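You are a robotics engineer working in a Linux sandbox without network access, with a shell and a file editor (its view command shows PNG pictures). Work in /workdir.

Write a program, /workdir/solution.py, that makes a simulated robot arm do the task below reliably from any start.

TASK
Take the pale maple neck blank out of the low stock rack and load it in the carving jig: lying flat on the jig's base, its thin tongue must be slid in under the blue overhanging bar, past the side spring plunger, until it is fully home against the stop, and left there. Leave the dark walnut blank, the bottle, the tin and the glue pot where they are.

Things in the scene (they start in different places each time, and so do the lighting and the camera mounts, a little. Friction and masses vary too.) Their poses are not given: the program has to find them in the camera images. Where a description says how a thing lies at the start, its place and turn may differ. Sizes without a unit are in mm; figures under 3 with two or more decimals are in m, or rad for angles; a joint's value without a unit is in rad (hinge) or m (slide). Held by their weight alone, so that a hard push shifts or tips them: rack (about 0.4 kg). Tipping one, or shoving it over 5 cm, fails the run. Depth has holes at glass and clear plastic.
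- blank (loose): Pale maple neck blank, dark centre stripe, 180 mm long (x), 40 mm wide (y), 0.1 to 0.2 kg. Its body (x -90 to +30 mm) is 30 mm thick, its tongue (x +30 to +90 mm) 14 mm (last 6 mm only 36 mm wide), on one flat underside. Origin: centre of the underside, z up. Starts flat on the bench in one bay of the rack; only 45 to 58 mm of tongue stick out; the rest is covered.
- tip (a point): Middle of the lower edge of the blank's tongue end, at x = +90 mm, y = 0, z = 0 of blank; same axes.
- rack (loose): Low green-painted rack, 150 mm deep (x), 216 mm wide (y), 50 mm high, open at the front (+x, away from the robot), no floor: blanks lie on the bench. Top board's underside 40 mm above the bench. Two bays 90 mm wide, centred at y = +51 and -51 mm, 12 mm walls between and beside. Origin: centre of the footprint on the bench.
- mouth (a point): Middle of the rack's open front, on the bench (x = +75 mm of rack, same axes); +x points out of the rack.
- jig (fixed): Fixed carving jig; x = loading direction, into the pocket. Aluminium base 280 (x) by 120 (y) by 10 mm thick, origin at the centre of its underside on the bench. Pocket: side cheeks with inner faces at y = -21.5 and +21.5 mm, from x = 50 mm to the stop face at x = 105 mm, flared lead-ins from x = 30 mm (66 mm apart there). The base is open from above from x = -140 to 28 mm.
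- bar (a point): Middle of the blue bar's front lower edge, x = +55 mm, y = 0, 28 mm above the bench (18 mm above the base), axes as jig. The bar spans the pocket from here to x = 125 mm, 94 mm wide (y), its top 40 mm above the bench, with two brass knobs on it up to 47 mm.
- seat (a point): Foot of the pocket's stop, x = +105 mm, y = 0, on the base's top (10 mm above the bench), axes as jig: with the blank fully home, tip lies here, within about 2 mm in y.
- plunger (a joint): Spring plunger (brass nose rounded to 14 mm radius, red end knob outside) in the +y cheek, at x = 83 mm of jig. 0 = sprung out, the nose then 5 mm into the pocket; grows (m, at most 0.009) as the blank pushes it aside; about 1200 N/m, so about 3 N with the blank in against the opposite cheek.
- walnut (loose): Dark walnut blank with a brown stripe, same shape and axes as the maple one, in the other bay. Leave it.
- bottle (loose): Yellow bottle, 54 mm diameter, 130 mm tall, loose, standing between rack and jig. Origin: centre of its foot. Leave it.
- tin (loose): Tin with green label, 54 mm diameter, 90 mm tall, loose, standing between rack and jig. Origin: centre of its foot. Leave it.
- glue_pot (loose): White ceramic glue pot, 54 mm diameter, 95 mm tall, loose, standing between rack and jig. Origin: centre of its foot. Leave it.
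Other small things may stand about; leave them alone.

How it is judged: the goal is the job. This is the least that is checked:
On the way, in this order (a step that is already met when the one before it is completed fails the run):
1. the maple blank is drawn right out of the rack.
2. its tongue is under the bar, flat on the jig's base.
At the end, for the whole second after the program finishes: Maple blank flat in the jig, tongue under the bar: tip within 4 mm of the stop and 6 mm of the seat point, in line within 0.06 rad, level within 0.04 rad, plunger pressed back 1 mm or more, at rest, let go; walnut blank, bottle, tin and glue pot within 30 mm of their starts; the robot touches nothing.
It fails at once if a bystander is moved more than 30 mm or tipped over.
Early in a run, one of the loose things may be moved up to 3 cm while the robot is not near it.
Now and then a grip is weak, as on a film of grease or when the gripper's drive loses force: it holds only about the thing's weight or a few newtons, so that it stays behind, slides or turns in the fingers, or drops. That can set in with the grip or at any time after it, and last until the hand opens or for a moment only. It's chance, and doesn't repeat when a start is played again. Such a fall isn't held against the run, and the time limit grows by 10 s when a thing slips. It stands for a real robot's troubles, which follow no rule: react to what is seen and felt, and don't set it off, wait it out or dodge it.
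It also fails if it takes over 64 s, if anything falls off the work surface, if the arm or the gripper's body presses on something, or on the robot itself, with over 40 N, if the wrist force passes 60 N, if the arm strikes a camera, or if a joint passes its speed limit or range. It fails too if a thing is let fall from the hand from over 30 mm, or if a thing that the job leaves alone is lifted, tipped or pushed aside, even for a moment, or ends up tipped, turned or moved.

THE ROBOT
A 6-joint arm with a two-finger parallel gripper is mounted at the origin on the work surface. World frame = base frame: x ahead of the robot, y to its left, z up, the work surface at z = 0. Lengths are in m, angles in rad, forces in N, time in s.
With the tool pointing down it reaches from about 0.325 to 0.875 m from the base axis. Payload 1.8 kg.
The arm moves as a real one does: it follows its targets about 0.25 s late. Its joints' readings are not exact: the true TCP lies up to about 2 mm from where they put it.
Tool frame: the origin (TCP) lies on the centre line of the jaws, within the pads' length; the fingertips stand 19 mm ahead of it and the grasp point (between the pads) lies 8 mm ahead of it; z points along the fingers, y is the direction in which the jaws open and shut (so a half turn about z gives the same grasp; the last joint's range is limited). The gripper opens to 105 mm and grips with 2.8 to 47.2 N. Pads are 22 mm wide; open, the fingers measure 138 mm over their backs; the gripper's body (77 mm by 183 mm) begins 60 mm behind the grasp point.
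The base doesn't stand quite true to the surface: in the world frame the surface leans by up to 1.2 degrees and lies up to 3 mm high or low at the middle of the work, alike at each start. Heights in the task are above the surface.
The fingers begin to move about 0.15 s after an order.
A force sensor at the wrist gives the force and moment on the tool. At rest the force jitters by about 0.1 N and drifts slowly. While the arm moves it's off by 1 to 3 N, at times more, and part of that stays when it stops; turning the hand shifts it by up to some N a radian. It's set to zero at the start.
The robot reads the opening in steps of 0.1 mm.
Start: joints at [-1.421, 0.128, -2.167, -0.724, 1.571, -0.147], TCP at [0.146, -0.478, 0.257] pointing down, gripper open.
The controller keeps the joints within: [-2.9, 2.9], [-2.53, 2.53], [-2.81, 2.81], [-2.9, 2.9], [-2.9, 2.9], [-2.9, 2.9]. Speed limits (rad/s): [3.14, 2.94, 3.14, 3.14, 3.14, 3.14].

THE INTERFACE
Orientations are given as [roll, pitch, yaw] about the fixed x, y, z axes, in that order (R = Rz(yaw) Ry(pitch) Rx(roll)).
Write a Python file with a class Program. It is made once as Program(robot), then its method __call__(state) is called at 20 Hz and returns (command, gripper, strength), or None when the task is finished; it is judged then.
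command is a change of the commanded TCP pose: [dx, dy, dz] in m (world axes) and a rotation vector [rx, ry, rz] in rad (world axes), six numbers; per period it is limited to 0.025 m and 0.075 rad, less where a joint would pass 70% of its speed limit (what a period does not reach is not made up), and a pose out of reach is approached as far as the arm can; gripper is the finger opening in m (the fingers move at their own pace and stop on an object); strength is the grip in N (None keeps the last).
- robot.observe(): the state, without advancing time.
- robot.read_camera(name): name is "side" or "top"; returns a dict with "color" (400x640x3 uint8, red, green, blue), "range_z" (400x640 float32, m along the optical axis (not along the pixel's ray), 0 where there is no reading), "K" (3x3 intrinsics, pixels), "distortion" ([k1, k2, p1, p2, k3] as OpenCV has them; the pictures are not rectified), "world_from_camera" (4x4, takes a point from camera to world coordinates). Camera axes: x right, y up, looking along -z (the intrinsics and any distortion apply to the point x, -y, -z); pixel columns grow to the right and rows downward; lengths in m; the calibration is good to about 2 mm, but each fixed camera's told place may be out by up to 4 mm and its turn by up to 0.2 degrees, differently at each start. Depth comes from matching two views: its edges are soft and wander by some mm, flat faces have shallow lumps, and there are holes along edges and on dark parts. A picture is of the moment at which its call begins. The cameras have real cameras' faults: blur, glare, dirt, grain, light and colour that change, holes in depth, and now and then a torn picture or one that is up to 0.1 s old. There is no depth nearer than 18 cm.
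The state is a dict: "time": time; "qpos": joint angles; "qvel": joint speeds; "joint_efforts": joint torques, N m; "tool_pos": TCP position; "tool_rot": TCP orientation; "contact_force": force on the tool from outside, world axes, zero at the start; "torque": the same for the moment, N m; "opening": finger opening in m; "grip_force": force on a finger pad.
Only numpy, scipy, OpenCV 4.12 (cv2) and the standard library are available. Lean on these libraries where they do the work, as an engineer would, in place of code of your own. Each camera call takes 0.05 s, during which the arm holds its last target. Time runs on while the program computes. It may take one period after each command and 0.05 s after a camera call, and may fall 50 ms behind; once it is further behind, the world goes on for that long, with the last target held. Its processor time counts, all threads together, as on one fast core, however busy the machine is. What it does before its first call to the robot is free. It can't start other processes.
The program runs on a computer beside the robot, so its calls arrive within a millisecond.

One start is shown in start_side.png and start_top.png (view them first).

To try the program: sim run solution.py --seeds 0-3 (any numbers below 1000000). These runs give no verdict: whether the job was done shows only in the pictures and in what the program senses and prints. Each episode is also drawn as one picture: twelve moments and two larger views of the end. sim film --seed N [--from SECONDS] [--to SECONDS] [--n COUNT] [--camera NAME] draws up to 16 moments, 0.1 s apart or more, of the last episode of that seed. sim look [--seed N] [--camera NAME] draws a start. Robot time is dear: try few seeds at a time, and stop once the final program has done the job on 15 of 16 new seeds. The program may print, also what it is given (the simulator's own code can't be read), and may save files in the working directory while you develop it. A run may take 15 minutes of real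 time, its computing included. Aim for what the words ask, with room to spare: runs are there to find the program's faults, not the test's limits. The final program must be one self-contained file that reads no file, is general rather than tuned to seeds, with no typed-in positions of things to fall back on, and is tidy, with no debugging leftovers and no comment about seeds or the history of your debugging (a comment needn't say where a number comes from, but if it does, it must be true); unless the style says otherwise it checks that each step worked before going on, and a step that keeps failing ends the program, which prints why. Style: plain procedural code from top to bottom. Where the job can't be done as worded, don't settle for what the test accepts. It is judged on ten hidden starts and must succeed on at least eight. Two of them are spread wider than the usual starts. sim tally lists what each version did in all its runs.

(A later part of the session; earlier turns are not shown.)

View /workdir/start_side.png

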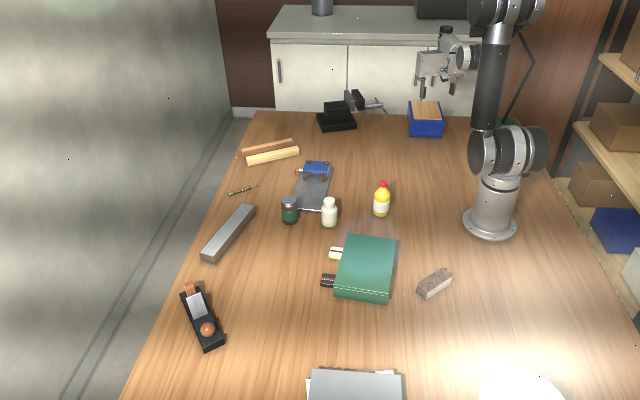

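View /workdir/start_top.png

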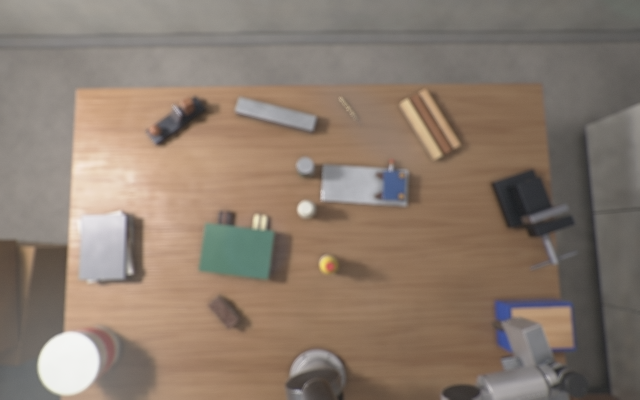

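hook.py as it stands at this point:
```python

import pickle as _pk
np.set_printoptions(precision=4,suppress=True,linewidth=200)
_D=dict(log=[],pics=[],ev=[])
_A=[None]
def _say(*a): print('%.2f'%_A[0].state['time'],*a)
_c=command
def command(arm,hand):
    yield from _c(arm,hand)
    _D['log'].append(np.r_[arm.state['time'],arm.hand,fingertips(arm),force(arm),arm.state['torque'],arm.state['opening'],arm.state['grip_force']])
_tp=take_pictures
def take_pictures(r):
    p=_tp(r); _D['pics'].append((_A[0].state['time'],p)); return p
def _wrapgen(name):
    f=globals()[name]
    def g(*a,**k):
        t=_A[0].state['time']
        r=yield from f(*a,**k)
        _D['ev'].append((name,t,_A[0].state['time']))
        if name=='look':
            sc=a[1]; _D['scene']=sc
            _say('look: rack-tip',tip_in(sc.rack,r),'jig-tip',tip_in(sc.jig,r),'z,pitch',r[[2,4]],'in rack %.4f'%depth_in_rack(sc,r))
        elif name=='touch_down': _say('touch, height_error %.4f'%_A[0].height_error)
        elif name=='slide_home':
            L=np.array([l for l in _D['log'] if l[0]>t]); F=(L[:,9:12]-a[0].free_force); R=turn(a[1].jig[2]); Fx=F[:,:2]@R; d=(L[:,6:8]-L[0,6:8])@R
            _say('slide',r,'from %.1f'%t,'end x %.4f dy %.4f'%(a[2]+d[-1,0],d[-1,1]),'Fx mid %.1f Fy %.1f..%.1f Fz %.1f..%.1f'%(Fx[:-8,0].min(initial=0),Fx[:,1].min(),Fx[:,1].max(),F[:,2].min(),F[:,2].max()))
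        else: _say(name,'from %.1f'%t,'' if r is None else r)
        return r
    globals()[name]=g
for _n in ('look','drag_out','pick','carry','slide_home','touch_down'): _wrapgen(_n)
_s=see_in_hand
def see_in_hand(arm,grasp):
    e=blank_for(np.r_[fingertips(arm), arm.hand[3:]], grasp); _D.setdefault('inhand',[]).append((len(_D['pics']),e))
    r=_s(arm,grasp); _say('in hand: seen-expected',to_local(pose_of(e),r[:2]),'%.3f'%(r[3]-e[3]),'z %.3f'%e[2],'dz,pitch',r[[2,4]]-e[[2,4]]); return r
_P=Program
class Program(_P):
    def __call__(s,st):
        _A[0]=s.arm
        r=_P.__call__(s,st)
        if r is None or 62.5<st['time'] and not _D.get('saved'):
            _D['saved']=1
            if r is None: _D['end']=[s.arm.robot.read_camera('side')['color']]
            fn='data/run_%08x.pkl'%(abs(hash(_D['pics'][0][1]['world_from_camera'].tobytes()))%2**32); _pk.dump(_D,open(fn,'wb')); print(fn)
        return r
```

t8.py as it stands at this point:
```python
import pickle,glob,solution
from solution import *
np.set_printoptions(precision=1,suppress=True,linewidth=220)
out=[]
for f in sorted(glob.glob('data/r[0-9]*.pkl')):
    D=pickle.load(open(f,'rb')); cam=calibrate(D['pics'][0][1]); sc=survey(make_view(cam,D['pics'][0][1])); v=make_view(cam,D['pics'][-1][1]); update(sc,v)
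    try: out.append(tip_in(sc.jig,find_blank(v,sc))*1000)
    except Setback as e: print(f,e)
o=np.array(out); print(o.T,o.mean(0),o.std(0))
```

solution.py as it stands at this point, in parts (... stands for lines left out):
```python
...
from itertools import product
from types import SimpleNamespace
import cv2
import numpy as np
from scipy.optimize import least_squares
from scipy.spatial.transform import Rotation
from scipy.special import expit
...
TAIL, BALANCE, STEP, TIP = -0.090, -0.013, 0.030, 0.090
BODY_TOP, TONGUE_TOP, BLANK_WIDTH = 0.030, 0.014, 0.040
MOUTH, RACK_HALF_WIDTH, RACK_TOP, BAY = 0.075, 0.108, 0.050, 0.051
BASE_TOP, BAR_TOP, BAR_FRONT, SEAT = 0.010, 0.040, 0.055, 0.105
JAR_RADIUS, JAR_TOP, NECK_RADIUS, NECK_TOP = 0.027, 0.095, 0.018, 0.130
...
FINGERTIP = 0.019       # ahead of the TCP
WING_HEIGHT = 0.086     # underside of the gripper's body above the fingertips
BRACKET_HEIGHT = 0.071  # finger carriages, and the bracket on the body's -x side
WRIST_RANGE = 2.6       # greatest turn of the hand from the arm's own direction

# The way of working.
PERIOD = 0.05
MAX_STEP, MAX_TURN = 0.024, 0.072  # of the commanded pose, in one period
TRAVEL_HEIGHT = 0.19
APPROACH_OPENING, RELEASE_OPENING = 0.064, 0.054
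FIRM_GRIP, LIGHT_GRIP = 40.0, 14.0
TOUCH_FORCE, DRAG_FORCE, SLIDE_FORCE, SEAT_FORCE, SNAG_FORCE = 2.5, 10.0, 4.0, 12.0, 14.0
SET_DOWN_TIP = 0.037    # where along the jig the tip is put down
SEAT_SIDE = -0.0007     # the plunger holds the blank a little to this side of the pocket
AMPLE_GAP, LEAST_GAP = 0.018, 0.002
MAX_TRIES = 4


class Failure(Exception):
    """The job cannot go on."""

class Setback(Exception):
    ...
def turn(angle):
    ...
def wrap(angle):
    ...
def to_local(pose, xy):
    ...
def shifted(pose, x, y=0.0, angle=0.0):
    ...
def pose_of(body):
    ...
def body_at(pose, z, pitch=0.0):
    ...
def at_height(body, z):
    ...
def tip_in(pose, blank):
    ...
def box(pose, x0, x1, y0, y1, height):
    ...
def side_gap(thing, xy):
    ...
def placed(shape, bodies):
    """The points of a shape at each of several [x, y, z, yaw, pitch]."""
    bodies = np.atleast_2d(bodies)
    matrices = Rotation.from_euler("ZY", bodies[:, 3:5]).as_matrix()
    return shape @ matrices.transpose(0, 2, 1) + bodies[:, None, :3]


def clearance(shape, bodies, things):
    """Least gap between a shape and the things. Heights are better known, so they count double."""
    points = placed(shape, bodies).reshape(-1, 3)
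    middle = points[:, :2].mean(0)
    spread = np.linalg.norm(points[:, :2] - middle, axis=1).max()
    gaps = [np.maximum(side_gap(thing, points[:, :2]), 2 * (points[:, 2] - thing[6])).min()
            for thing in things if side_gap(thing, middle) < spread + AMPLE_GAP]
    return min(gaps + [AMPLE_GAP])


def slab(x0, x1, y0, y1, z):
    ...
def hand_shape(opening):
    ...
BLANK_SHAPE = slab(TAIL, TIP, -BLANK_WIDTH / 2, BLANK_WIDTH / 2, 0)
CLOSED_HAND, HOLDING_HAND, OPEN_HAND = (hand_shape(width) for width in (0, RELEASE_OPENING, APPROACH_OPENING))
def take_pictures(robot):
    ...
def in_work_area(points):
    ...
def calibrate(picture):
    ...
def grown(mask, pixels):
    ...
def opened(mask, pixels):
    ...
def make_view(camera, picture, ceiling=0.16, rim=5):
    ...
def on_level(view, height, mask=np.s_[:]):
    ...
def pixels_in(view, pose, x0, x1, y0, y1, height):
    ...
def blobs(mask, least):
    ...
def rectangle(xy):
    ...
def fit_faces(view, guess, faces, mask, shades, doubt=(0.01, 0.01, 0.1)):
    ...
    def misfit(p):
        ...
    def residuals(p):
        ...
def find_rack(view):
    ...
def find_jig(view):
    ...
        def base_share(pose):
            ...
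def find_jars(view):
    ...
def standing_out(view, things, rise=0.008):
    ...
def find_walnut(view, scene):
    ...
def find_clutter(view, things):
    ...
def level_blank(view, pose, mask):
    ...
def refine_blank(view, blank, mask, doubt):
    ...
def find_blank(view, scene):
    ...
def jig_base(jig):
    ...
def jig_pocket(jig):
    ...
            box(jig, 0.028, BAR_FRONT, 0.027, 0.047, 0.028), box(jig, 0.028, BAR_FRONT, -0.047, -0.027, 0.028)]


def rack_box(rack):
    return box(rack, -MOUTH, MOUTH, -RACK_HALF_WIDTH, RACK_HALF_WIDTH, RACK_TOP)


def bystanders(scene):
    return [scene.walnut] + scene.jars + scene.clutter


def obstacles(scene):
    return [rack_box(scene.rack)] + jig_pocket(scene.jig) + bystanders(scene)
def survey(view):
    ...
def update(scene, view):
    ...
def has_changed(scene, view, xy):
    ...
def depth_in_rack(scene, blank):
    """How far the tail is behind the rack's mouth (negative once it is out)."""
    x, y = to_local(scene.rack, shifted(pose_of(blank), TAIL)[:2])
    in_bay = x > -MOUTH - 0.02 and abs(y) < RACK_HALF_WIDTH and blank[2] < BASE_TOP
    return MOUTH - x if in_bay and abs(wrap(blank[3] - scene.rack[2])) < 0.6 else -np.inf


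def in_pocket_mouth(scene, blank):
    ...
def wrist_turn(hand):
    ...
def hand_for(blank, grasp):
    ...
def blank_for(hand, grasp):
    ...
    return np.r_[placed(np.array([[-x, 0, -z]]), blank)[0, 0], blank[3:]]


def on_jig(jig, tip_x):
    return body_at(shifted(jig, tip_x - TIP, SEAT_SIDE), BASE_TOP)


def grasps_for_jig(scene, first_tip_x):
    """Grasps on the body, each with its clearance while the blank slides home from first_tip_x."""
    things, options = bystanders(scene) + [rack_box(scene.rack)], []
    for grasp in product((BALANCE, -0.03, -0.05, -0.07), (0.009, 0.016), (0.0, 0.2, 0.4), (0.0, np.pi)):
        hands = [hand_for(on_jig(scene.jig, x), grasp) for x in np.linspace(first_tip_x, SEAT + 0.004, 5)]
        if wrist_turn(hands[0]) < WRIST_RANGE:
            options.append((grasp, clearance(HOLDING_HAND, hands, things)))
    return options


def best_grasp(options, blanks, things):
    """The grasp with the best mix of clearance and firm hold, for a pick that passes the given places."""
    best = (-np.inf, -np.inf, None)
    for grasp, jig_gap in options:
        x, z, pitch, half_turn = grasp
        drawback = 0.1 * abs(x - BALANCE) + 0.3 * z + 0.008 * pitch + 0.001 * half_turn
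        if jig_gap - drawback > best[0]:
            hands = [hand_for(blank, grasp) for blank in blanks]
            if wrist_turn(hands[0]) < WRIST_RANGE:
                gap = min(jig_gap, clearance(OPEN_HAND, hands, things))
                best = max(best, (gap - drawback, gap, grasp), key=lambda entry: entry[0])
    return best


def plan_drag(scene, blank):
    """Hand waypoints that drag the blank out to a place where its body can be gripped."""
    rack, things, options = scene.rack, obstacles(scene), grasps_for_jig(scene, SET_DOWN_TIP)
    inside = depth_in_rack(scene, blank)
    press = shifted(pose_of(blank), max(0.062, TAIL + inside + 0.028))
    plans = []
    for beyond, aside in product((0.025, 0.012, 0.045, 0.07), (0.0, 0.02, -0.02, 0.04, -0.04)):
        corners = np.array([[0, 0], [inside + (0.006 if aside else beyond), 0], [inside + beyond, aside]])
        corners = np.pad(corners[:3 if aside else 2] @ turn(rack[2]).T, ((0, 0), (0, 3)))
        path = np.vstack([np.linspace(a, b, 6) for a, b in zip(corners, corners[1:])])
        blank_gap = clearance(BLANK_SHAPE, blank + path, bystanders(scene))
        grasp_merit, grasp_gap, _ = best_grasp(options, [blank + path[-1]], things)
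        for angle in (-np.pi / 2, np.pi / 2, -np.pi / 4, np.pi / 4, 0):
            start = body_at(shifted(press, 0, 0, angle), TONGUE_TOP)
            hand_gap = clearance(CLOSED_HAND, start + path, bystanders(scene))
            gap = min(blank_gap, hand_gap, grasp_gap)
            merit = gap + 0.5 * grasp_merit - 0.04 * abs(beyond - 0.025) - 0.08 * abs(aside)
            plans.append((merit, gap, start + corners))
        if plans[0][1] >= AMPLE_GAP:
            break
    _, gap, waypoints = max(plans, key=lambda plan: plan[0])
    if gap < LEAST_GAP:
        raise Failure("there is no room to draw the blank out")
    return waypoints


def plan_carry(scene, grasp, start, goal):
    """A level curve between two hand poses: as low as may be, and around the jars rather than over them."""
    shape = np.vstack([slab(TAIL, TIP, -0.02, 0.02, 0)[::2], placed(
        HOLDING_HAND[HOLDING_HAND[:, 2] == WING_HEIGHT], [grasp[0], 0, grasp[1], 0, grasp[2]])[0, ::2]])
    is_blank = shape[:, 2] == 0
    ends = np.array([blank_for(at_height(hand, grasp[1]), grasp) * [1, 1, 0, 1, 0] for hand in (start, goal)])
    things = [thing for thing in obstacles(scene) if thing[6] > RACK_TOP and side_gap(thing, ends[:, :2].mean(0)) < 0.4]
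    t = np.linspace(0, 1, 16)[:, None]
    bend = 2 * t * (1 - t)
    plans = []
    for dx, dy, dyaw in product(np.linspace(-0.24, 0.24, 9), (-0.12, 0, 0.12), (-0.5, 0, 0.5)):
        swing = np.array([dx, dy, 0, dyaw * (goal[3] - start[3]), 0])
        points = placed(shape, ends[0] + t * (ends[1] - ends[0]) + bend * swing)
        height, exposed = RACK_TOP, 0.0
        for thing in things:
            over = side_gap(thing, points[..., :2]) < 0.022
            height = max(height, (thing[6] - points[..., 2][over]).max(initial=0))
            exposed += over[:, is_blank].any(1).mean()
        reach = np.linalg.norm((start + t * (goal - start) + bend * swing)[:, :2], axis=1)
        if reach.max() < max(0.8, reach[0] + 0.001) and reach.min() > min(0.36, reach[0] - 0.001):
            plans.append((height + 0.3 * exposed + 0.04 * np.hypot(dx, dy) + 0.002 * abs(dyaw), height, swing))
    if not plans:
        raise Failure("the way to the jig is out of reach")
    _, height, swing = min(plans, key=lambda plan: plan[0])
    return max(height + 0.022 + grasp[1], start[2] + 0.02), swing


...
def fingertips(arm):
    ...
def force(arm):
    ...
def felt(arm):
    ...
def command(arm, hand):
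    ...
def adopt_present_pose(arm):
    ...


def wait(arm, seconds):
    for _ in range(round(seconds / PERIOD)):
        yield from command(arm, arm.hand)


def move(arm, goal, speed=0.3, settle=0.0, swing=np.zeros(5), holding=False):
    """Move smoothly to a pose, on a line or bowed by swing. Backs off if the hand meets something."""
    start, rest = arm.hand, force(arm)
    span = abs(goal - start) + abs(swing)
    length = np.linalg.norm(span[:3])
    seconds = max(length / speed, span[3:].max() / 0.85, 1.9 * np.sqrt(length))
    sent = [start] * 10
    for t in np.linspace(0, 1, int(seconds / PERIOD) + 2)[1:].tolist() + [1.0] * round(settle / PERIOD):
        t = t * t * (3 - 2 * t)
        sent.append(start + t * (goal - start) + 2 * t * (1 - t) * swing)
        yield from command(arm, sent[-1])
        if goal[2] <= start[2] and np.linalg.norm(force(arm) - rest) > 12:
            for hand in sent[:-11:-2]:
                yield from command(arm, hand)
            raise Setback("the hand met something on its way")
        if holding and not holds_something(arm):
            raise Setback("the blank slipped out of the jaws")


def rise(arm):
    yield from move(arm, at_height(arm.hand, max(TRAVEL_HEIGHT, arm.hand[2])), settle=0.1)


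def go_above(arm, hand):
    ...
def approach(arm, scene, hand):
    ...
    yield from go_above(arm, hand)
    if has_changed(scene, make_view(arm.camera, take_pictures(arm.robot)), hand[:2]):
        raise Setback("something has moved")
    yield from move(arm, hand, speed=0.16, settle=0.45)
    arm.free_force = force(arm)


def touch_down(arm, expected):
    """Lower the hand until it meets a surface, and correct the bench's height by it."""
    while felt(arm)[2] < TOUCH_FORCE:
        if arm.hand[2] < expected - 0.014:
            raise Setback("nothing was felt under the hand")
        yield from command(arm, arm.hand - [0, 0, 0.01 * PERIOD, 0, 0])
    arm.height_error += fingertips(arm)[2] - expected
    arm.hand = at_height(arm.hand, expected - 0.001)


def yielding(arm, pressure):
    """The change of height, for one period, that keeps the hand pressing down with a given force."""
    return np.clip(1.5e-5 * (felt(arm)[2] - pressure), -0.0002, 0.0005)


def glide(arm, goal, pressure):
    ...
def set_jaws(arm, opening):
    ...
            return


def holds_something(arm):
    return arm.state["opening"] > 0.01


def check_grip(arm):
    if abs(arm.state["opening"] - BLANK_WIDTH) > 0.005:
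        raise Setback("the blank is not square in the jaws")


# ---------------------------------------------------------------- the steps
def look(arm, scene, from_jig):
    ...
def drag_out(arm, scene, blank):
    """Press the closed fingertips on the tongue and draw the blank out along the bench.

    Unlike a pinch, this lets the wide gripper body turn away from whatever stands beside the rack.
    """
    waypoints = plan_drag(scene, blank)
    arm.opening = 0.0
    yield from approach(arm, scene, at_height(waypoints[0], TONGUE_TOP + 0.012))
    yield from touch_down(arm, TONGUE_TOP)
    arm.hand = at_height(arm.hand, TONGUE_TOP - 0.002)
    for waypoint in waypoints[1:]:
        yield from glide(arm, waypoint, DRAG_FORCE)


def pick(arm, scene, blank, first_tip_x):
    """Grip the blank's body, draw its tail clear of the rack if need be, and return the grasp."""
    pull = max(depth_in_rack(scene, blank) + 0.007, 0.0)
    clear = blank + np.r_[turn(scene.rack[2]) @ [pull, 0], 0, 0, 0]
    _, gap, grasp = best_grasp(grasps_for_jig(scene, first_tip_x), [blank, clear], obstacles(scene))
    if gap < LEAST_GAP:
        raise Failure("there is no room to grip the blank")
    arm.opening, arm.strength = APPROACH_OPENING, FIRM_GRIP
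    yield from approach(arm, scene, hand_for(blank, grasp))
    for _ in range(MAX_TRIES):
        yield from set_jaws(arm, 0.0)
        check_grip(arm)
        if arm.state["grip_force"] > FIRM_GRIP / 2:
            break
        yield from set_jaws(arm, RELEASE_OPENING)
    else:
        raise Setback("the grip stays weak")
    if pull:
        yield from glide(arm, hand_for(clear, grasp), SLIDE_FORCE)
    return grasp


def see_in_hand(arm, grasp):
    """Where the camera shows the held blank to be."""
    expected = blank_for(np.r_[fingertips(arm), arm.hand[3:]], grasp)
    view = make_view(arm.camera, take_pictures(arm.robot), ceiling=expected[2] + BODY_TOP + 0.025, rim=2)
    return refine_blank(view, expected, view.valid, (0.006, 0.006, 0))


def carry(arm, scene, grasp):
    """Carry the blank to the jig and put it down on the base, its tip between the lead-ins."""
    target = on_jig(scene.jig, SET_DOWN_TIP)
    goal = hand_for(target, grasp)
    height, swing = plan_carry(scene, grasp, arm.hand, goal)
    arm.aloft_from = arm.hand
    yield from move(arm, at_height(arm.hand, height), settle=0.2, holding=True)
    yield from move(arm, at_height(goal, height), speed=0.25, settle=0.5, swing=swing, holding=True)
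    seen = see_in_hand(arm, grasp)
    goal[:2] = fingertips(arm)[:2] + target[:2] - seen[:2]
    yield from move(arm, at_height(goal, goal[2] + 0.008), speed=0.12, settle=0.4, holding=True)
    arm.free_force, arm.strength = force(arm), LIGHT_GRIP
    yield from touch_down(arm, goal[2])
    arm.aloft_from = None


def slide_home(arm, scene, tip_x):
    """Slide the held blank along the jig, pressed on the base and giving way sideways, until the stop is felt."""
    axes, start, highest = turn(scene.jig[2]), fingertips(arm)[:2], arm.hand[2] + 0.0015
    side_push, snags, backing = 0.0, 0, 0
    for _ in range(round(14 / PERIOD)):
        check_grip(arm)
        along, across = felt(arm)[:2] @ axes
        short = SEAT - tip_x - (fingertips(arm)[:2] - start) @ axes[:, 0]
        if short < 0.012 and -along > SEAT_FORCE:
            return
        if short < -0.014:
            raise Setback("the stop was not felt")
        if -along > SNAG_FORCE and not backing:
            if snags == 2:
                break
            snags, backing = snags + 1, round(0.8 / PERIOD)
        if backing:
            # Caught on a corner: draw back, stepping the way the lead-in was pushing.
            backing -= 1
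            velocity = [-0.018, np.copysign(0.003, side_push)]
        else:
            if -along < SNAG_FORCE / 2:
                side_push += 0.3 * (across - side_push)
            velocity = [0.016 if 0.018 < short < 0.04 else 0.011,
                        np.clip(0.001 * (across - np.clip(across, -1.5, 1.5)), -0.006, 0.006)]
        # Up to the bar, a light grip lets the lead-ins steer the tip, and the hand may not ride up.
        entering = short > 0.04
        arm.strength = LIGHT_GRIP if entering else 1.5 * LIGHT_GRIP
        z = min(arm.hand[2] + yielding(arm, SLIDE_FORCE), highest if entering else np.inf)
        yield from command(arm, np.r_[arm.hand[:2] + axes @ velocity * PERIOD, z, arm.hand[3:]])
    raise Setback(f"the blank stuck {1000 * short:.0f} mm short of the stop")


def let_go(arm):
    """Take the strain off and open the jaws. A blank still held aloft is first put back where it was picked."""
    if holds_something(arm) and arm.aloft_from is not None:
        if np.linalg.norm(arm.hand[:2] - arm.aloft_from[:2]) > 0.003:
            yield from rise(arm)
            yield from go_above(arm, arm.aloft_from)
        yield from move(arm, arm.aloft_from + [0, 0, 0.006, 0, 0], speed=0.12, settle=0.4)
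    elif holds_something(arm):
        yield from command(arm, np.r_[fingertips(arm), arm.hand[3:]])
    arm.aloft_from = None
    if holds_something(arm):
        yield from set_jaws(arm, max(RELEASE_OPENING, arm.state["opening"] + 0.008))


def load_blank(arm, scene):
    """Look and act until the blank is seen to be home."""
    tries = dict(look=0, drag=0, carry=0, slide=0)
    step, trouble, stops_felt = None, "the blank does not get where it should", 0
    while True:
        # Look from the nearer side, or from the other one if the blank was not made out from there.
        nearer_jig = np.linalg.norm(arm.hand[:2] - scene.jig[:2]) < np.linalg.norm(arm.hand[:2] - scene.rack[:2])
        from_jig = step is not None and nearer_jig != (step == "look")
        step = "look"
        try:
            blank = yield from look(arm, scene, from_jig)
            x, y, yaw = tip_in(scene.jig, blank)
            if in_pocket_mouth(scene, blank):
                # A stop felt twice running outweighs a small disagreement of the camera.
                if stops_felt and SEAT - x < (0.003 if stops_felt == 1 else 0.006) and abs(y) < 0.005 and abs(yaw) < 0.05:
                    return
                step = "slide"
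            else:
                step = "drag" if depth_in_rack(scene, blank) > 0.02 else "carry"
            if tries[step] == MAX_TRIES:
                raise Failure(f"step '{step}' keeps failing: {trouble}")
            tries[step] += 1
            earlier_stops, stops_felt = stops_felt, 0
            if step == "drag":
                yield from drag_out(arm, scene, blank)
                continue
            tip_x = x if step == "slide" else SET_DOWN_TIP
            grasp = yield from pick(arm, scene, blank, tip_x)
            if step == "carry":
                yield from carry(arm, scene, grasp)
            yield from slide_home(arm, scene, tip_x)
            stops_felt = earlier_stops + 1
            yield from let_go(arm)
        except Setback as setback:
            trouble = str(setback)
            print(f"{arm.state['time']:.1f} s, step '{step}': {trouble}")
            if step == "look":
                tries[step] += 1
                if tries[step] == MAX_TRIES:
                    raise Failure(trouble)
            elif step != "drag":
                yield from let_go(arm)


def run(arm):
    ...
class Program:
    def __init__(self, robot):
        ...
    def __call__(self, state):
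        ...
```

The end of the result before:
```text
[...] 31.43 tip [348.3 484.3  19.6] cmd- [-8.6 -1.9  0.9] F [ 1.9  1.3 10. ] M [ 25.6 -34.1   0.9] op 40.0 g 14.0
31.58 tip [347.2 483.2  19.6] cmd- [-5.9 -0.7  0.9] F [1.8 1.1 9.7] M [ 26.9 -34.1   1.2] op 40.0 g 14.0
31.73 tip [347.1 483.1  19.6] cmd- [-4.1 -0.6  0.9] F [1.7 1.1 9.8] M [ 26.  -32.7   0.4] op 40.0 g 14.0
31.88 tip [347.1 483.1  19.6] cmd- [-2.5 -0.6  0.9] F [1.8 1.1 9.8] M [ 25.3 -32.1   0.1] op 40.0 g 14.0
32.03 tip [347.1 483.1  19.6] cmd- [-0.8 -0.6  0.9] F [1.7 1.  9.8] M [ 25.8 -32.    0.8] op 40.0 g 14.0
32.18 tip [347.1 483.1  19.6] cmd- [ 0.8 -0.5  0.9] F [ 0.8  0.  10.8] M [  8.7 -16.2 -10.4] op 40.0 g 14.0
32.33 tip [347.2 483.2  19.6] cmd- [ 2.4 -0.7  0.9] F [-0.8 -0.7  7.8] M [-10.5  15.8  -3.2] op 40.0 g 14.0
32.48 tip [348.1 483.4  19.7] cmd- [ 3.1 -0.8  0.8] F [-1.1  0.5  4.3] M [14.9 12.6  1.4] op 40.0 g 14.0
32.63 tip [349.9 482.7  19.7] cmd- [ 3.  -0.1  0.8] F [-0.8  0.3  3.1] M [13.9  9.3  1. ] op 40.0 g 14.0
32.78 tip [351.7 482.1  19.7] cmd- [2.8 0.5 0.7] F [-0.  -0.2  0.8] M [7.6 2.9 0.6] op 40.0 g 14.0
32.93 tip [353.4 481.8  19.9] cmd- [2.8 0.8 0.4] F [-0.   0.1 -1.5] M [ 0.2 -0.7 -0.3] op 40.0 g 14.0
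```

```bash
cd /workdir; python3 - <<'E'
s=open('solution.py').read()
def rep(a,b):
    global s
    assert s.count(a)==1,(s.count(a),a)
    s=s.replace(a,b)
def between(a,b,new):
    global s
    i=s.index(a); j=s.index(b,i); s=s[:i]+new+s[j:]
rep("SET_DOWN_TIP = 0.037    # where along the jig the tip is put down\n","")
rep("def bystanders(scene):",'''def rack_walls(rack):
    return [box(rack, -MOUTH, MOUTH, y - 0.006, y + 0.006, RACK_TOP) for y in (-2 * BAY, 0, 2 * BAY)]


def bystanders(scene):''')
rep('''    in_bay = x > -MOUTH - 0.02 and abs(y) < RACK_HALF_WIDTH and blank[2] < BASE_TOP
    return MOUTH - x if in_bay and abs(wrap(blank[3] - scene.rack[2])) < 0.6 else -np.inf
''','''    skew = abs(wrap(blank[3] - scene.rack[2]))
    in_bay = x > -MOUTH - 0.02 and abs(y) < RACK_HALF_WIDTH and blank[2] < BASE_TOP and skew < 0.6
    return MOUTH - x + np.sin(skew) * BLANK_WIDTH / 2 if in_bay else -np.inf
''')
rep("def grasps_for_jig(",'''def set_down_place(scene):
    """Where along the jig to put the tip down, sharing the room between the bar and what stands behind."""
    x = BAR_FRONT - AMPLE_GAP
    tail_gap = clearance(BLANK_SHAPE, on_jig(scene.jig, x), bystanders(scene))
    return x + min((AMPLE_GAP - tail_gap) / 2, 0.010)


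def grasps_for_jig(''')
between("def plan_drag","def plan_carry",'''def ways_out(scene, blank):
    """Routes of the blank out of its bay that miss the walls, as (drawback, corner poses), plainest first.

    A route may first shift and skew the blank in the bay, then runs straight out, and may end with a side-step.
    """
    start, inside, walls = pose_of(blank), depth_in_rack(scene, blank), rack_walls(scene.rack)
    wall_gap = min(clearance(BLANK_SHAPE, blank, walls) - 0.001, 0.005)
    routes = []
    for shift, skew in product(0.008 * np.arange(-3, 4), 0.12 * np.arange(-3, 4)):
        turned = shifted(shifted(start, TAIL + inside, shift, skew), -TAIL - inside)

        def ahead(x, y=0.0):
            return turned + np.r_[turn(scene.rack[2] + skew) @ [x, y], 0]

        out = inside + abs(np.sin(skew)) * BLANK_WIDTH / 2
        corners = [start, ahead(0.02)] if shift or skew else [start]
        if clearance(BLANK_SHAPE, sampled(corners + [ahead(out)], 0), walls) < wall_gap:
            continue
        for beyond, aside in product((0.025, 0.012, 0.045, 0.07), (0.0, 0.02, -0.02, 0.04, -0.04)):
            ending = [ahead(out + 0.008), ahead(out + beyond, aside)] if aside else [ahead(out + beyond)]
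            drawback = (0.002 * (len(corners) + len(ending) - 2) + 0.012 * abs(skew)
                        + 0.06 * (abs(shift) + abs(aside)) + 0.04 * abs(beyond - 0.025))
            routes.append((drawback, corners + ending))
    return sorted(routes, key=lambda route: route[0])


def plan_drag(scene, blank):
    """Hand waypoints that drag the blank out to a place where its body can be gripped."""
    around, options = bystanders(scene), grasps_for_jig(scene, set_down_place(scene))
    press = max(0.062, TAIL + depth_in_rack(scene, blank) + 0.028)
    best_merit, best_gap, best = -np.inf, -np.inf, None
    for drawback, corners in ways_out(scene, blank):
        if AMPLE_GAP - drawback <= best_merit:
            break
        gap = clearance(BLANK_SHAPE, sampled(corners, 0), around)
        if gap < LEAST_GAP or gap - drawback <= best_merit:
            continue
        hands = [[shifted(corner, press, 0, angle) for corner in corners] for angle in np.pi / 4 * np.r_[-2, 2, -1, 1, 0]]
        hand_gaps = [clearance(CLOSED_HAND, sampled(poses, TONGUE_TOP), around) for poses in hands]
        gap = min(gap, max(hand_gaps))
        if gap - drawback <= best_merit:
            continue
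        grasp_merit, grasp_gap, _ = best_grasp(options, [body_at(corners[-1], 0)], obstacles(scene))
        gap = min(gap, grasp_gap)
        merit = gap - drawback - 0.5 * max(grasp_gap - grasp_merit, 0)
        if merit > best_merit:
            best_merit, best_gap, best = merit, gap, hands[np.argmax(hand_gaps)]
    if best_gap < LEAST_GAP:
        raise Failure("there is no room to draw the blank out")
    return [body_at(pose, TONGUE_TOP) for pose in best]


''')
rep("def clearance(",'''def sampled(corners, z):
    """Level bodies along the straight lines that join some poses."""
    legs = [np.linspace(a, b, int(np.linalg.norm(b[:2] - a[:2]) / 0.02) + 2) for a, b in zip(corners, corners[1:])]
    x, y, yaw = np.vstack(legs).T
    return np.c_[x, y, np.full_like(x, z), yaw, np.zeros_like(x)]


def clearance(''')
rep("drawback = 0.1 * abs(x - BALANCE) + 0.3 * z + 0.008","drawback = 0.1 * abs(x - BALANCE) + 0.3 * (z - GRASP_HEIGHTS[0]) + 0.008")
rep("(0.009, 0.016), (0.0, 0.2","GRASP_HEIGHTS, (0.0, 0.2")
rep("AMPLE_GAP, LEAST","GRASP_HEIGHTS = (0.009, 0.016)\nAMPLE_GAP, LEAST")
rep("def carry(arm, scene, grasp):","def carry(arm, scene, grasp, tip_x):")
rep("on_jig(scene.jig, SET_DOWN_TIP)","on_jig(scene.jig, tip_x)")
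rep("else SET_DOWN_TIP","else set_down_place(scene)")
rep("carry(arm, scene, grasp)\n","carry(arm, scene, grasp, tip_x)\n")
# grip watching
rep("holding=False):","watch=None):")
rep('''        if holding and not holds_something(arm):
            raise Setback("the blank slipped out of the jaws")
''','''        if watch:
            watch(arm)
''')
rep("def check_grip(arm):",'''def check_held(arm):
    if not holds_something(arm):
        raise Setback("the blank slipped out of the jaws")


def check_firm(arm):
    check_held(arm)
    if arm.state["grip_force"] < FIRM_GRIP / 3:
        raise Setback("the grip went weak")


def check_square(arm):''')
s=s.replace("check_grip(","check_square(")
between("    for _ in range(MAX_TRIES):\n        yield from set_jaws","    if pull:",'''    yield from set_jaws(arm, 0.0)
    check_square(arm)
''')
rep("settle=0.2, holding=True)","settle=0.2, watch=check_firm)")
s=s.replace("holding=True","watch=check_held")
between("def touch_down","def yielding",'''def touch_down(arm, expected, trust):
    """Lower the hand until it meets a surface, and correct the bench's height by it, by trust at most."""
    while felt(arm)[2] < TOUCH_FORCE:
        if arm.hand[2] < expected - 0.016:
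            raise Setback("nothing was felt under the hand")
        yield from command(arm, arm.hand - [0, 0, 0.01 * PERIOD, 0, 0])
    arm.height_error += np.clip(fingertips(arm)[2] - expected, -trust, trust)
    arm.hand = at_height(arm.hand, fingertips(arm)[2] - 0.001)


''')
rep("touch_down(arm, TONGUE_TOP)","touch_down(arm, TONGUE_TOP, trust=0.015)")
between("    seen = see_in_hand(arm, grasp)","    arm.aloft_from = None\n\n\ndef slide",'''    seen, sag = see_in_hand(arm, grasp)
    goal[:2] = fingertips(arm)[:2] + target[:2] - seen[:2]
    arm.free_force, arm.strength = force(arm), MEDIUM_GRIP
    yield from move(arm, at_height(goal, goal[2] + 0.008 + sag), speed=0.12, settle=0.4, watch=check_held)
    arm.strength = LIGHT_GRIP
    yield from touch_down(arm, goal[2], trust=0.004)
''')
rep("FIRM_GRIP, LIGHT_GRIP = 40.0, 14.0","FIRM_GRIP, MEDIUM_GRIP, LIGHT_GRIP = 40.0, 21.0, 14.0")
rep("1.5 * LIGHT_GRIP","MEDIUM_GRIP")
rep('''"""Where the camera shows the held blank to be."""''','''"""Where the camera shows the held blank to be, and how far it hangs lower than it was gripped."""''')
rep('''    return refine_blank(view, expected, view.valid, (0.006, 0.006, 0))
''','''    seen = refine_blank(view, expected, view.valid, (0.006, 0.006, 0))
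    sag = 0.0
    for x0, x1, top in ((TAIL + 0.010, TAIL + 0.04, BODY_TOP), (TIP - 0.04, TIP - 0.014, TONGUE_TOP)):
        end = pixels_in(view, pose_of(seen), x0, x1, -0.008, 0.008, expected[2] + top)
        if end.sum() > 12:
            sag = max(sag, expected[2] + top - np.median(view.height[end]))
    return seen, min(sag, 0.03)
''')
rep("        yield from move(arm, arm.aloft_from + [0, 0, 0.006, 0, 0], speed=0.12, settle=0.4)\n","""        arm.strength = LIGHT_GRIP
        yield from move(arm, arm.aloft_from + [0, 0, 0.006, 0, 0], speed=0.12, settle=0.4, guarded=False)
""")
rep("watch=None):","watch=None, guarded=True):")
rep("if goal[2] <= start[2] and np","if guarded and np")
rep("arm.hand[2])), settle=0.1)","arm.hand[2])), settle=0.1, guarded=False)")
rep("settle=0.2, watch=check_firm)","settle=0.2, watch=check_firm, guarded=False)")
open('solution.py','w').write(s)
s=open('hook.py').read()
s=s.replace("r=_s(arm,grasp);","r,sag=_s(arm,grasp);").replace("'dz,pitch',r[[2,4]]-e[[2,4]]); return r","'sag %.4f'%sag); return r,sag")
s=s.replace("_P=Program","""_pd=plan_drag
def plan_drag(sc,b):
    w=_pd(sc,b)
    if len(w)>2: _say('drag plan',[np.r_[to_local(sc.rack,x[:2]),x[3]-w[0][3]].round(3).tolist() for x in w])
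    return w
_P=Program""")
open('hook.py','w').write(s)
E
cat > t10.py <<'E'
import pickle,glob,time,copy
from solution import *
import solution
np.set_printoptions(precision=3,suppress=True,linewidth=220)
for f in sorted(glob.glob('data/r[0-9]*.pkl')):
    D=pickle.load(open(f,'rb')); cam=calibrate(D['pics'][0][1]); v0=make_view(cam,D['pics'][0][1]); sc=survey(v0); j0=np.array(sc.jars); r0=sc.rack; update(sc,v0); b0=find_blank(v0,sc); w0=sc.walnut
    v=make_view(cam,D['pics'][1][1]); update(sc,v); b=find_blank(v,sc)
    mv=[max(np.linalg.norm(j0[:,:2]-j[:2],axis=1).min() for j in sc.jars),np.linalg.norm(sc.rack[:2]-r0[:2]),np.linalg.norm(shifted(pose_of(b),TIP)[:2]-shifted(pose_of(b0),TIP)[:2]),np.linalg.norm(w0[:2]-sc.walnut[:2])]
    t=time.process_time(); w=plan_drag(sc,b); t=time.process_time()-t
    sag=None
    if 'inhand' in D:
        k,e=D['inhand'][0]; solution.take_pictures=lambda r:D['pics'][k][1]; solution.blank_for=lambda h,g:e; solution.fingertips=lambda a:np.zeros(3)
        sag=solution.see_in_hand(SimpleNamespace(camera=cam,robot=0,hand=np.zeros(5)),0)[1]
    print(f,'moved',np.array(mv)*1000//1,'%.2fs'%t,'sag',sag and round(sag,4),'set %.3f'%set_down_place(sc),[np.r_[to_local(sc.rack,x[:2]),x[3]-sc.rack[2]].round(3).tolist() for x in w] if len(w)>2 else '')
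E
OMP_NUM_THREADS=1 python3 t10.py
```

```text
data/r0.pkl moved [1. 0. 0. 1.] 0.39s sag 0.0031 set 0.037 
data/r1.pkl moved [2. 0. 0. 1.] 0.09s sag 0.0035 set 0.037 
data/r11.pkl moved [1. 0. 0. 0.] 0.09s sag 0.0025 set 0.037 
data/r12.pkl moved [1. 0. 0. 1.] 0.50s sag 0.002 set 0.037 
data/r19.pkl moved [0. 0. 0. 1.] 0.09s sag 0.0011 set 0.037 
data/r2.pkl moved [2. 0. 0. 0.] 0.09s sag 0.0076 set 0.037 
data/r20.pkl moved [1. 0. 0. 1.] 0.09s sag 0.0012 set 0.037 
data/r23.pkl moved [2. 0. 0. 1.] 0.13s sag 0.0021 set 0.037 
data/r3.pkl moved [2. 0. 2. 2.] 0.12s sag 0.0022 set 0.037 
data/r30.pkl moved [2. 0. 0. 2.] 0.09s sag 0.0015 set 0.037 
data/r31.pkl moved [1. 0. 0. 2.] 0.08s sag 0.0015 set 0.037 
data/r32.pkl moved [1. 0. 1. 1.] 0.09s sag 0.0026 set 0.037 
data/r33.pkl moved [2. 0. 0. 0.] 0.09s sag 0.0007 set 0.037 
data/r34.pkl moved [1. 0. 0. 2.] 0.09s sag None set 0.037 
data/r35.pkl moved [0. 0. 0. 2.] 0.11s sag 0.0057 set 0.037 
data/r36.pkl moved [2. 0. 1. 1.] 0.08s sag 0.0017 set 0.037 
data/r37.pkl moved [1. 0. 0. 3.] 0.09s sag 0.0032 set 0.037 
data/r38.pkl moved [2. 0. 0. 2.] 0.08s sag 0.0025 set 0.037 
data/r39.pkl moved [2. 0. 0. 1.] 0.09s sag 0.0024 set 0.037 
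data/r40.pkl moved [1. 0. 0. 1.] 0.09s sag 0.03 set 0.037 
data/r41.pkl moved [1. 0. 0. 1.] 0.08s sag 0.0037 set 0.037 
data/r42.pkl moved [1. 0. 0. 3.] 0.61s sag 0.001 set 0.037 [[0.103, -0.047, -1.543], [0.123, -0.041, -1.423], [0.28, -0.022, -1.423]]
data/r43.pkl moved [1. 0. 2. 3.] 0.76s sag None set 0.037 [[0.104, -0.051, -1.616], [0.124, -0.045, -1.496], [0.307, -0.023, -1.496]]
data/r44.pkl moved [2. 0. 0. 1.] 0.09s sag 0.03 set 0.037 
data/r45.pkl moved [2. 0. 2. 1.] 0.08s sag 0.03 set 0.037 
data/r9.pkl moved [1. 0. 0. 1.] 0.09s sag 0.0032 set 0.037
```

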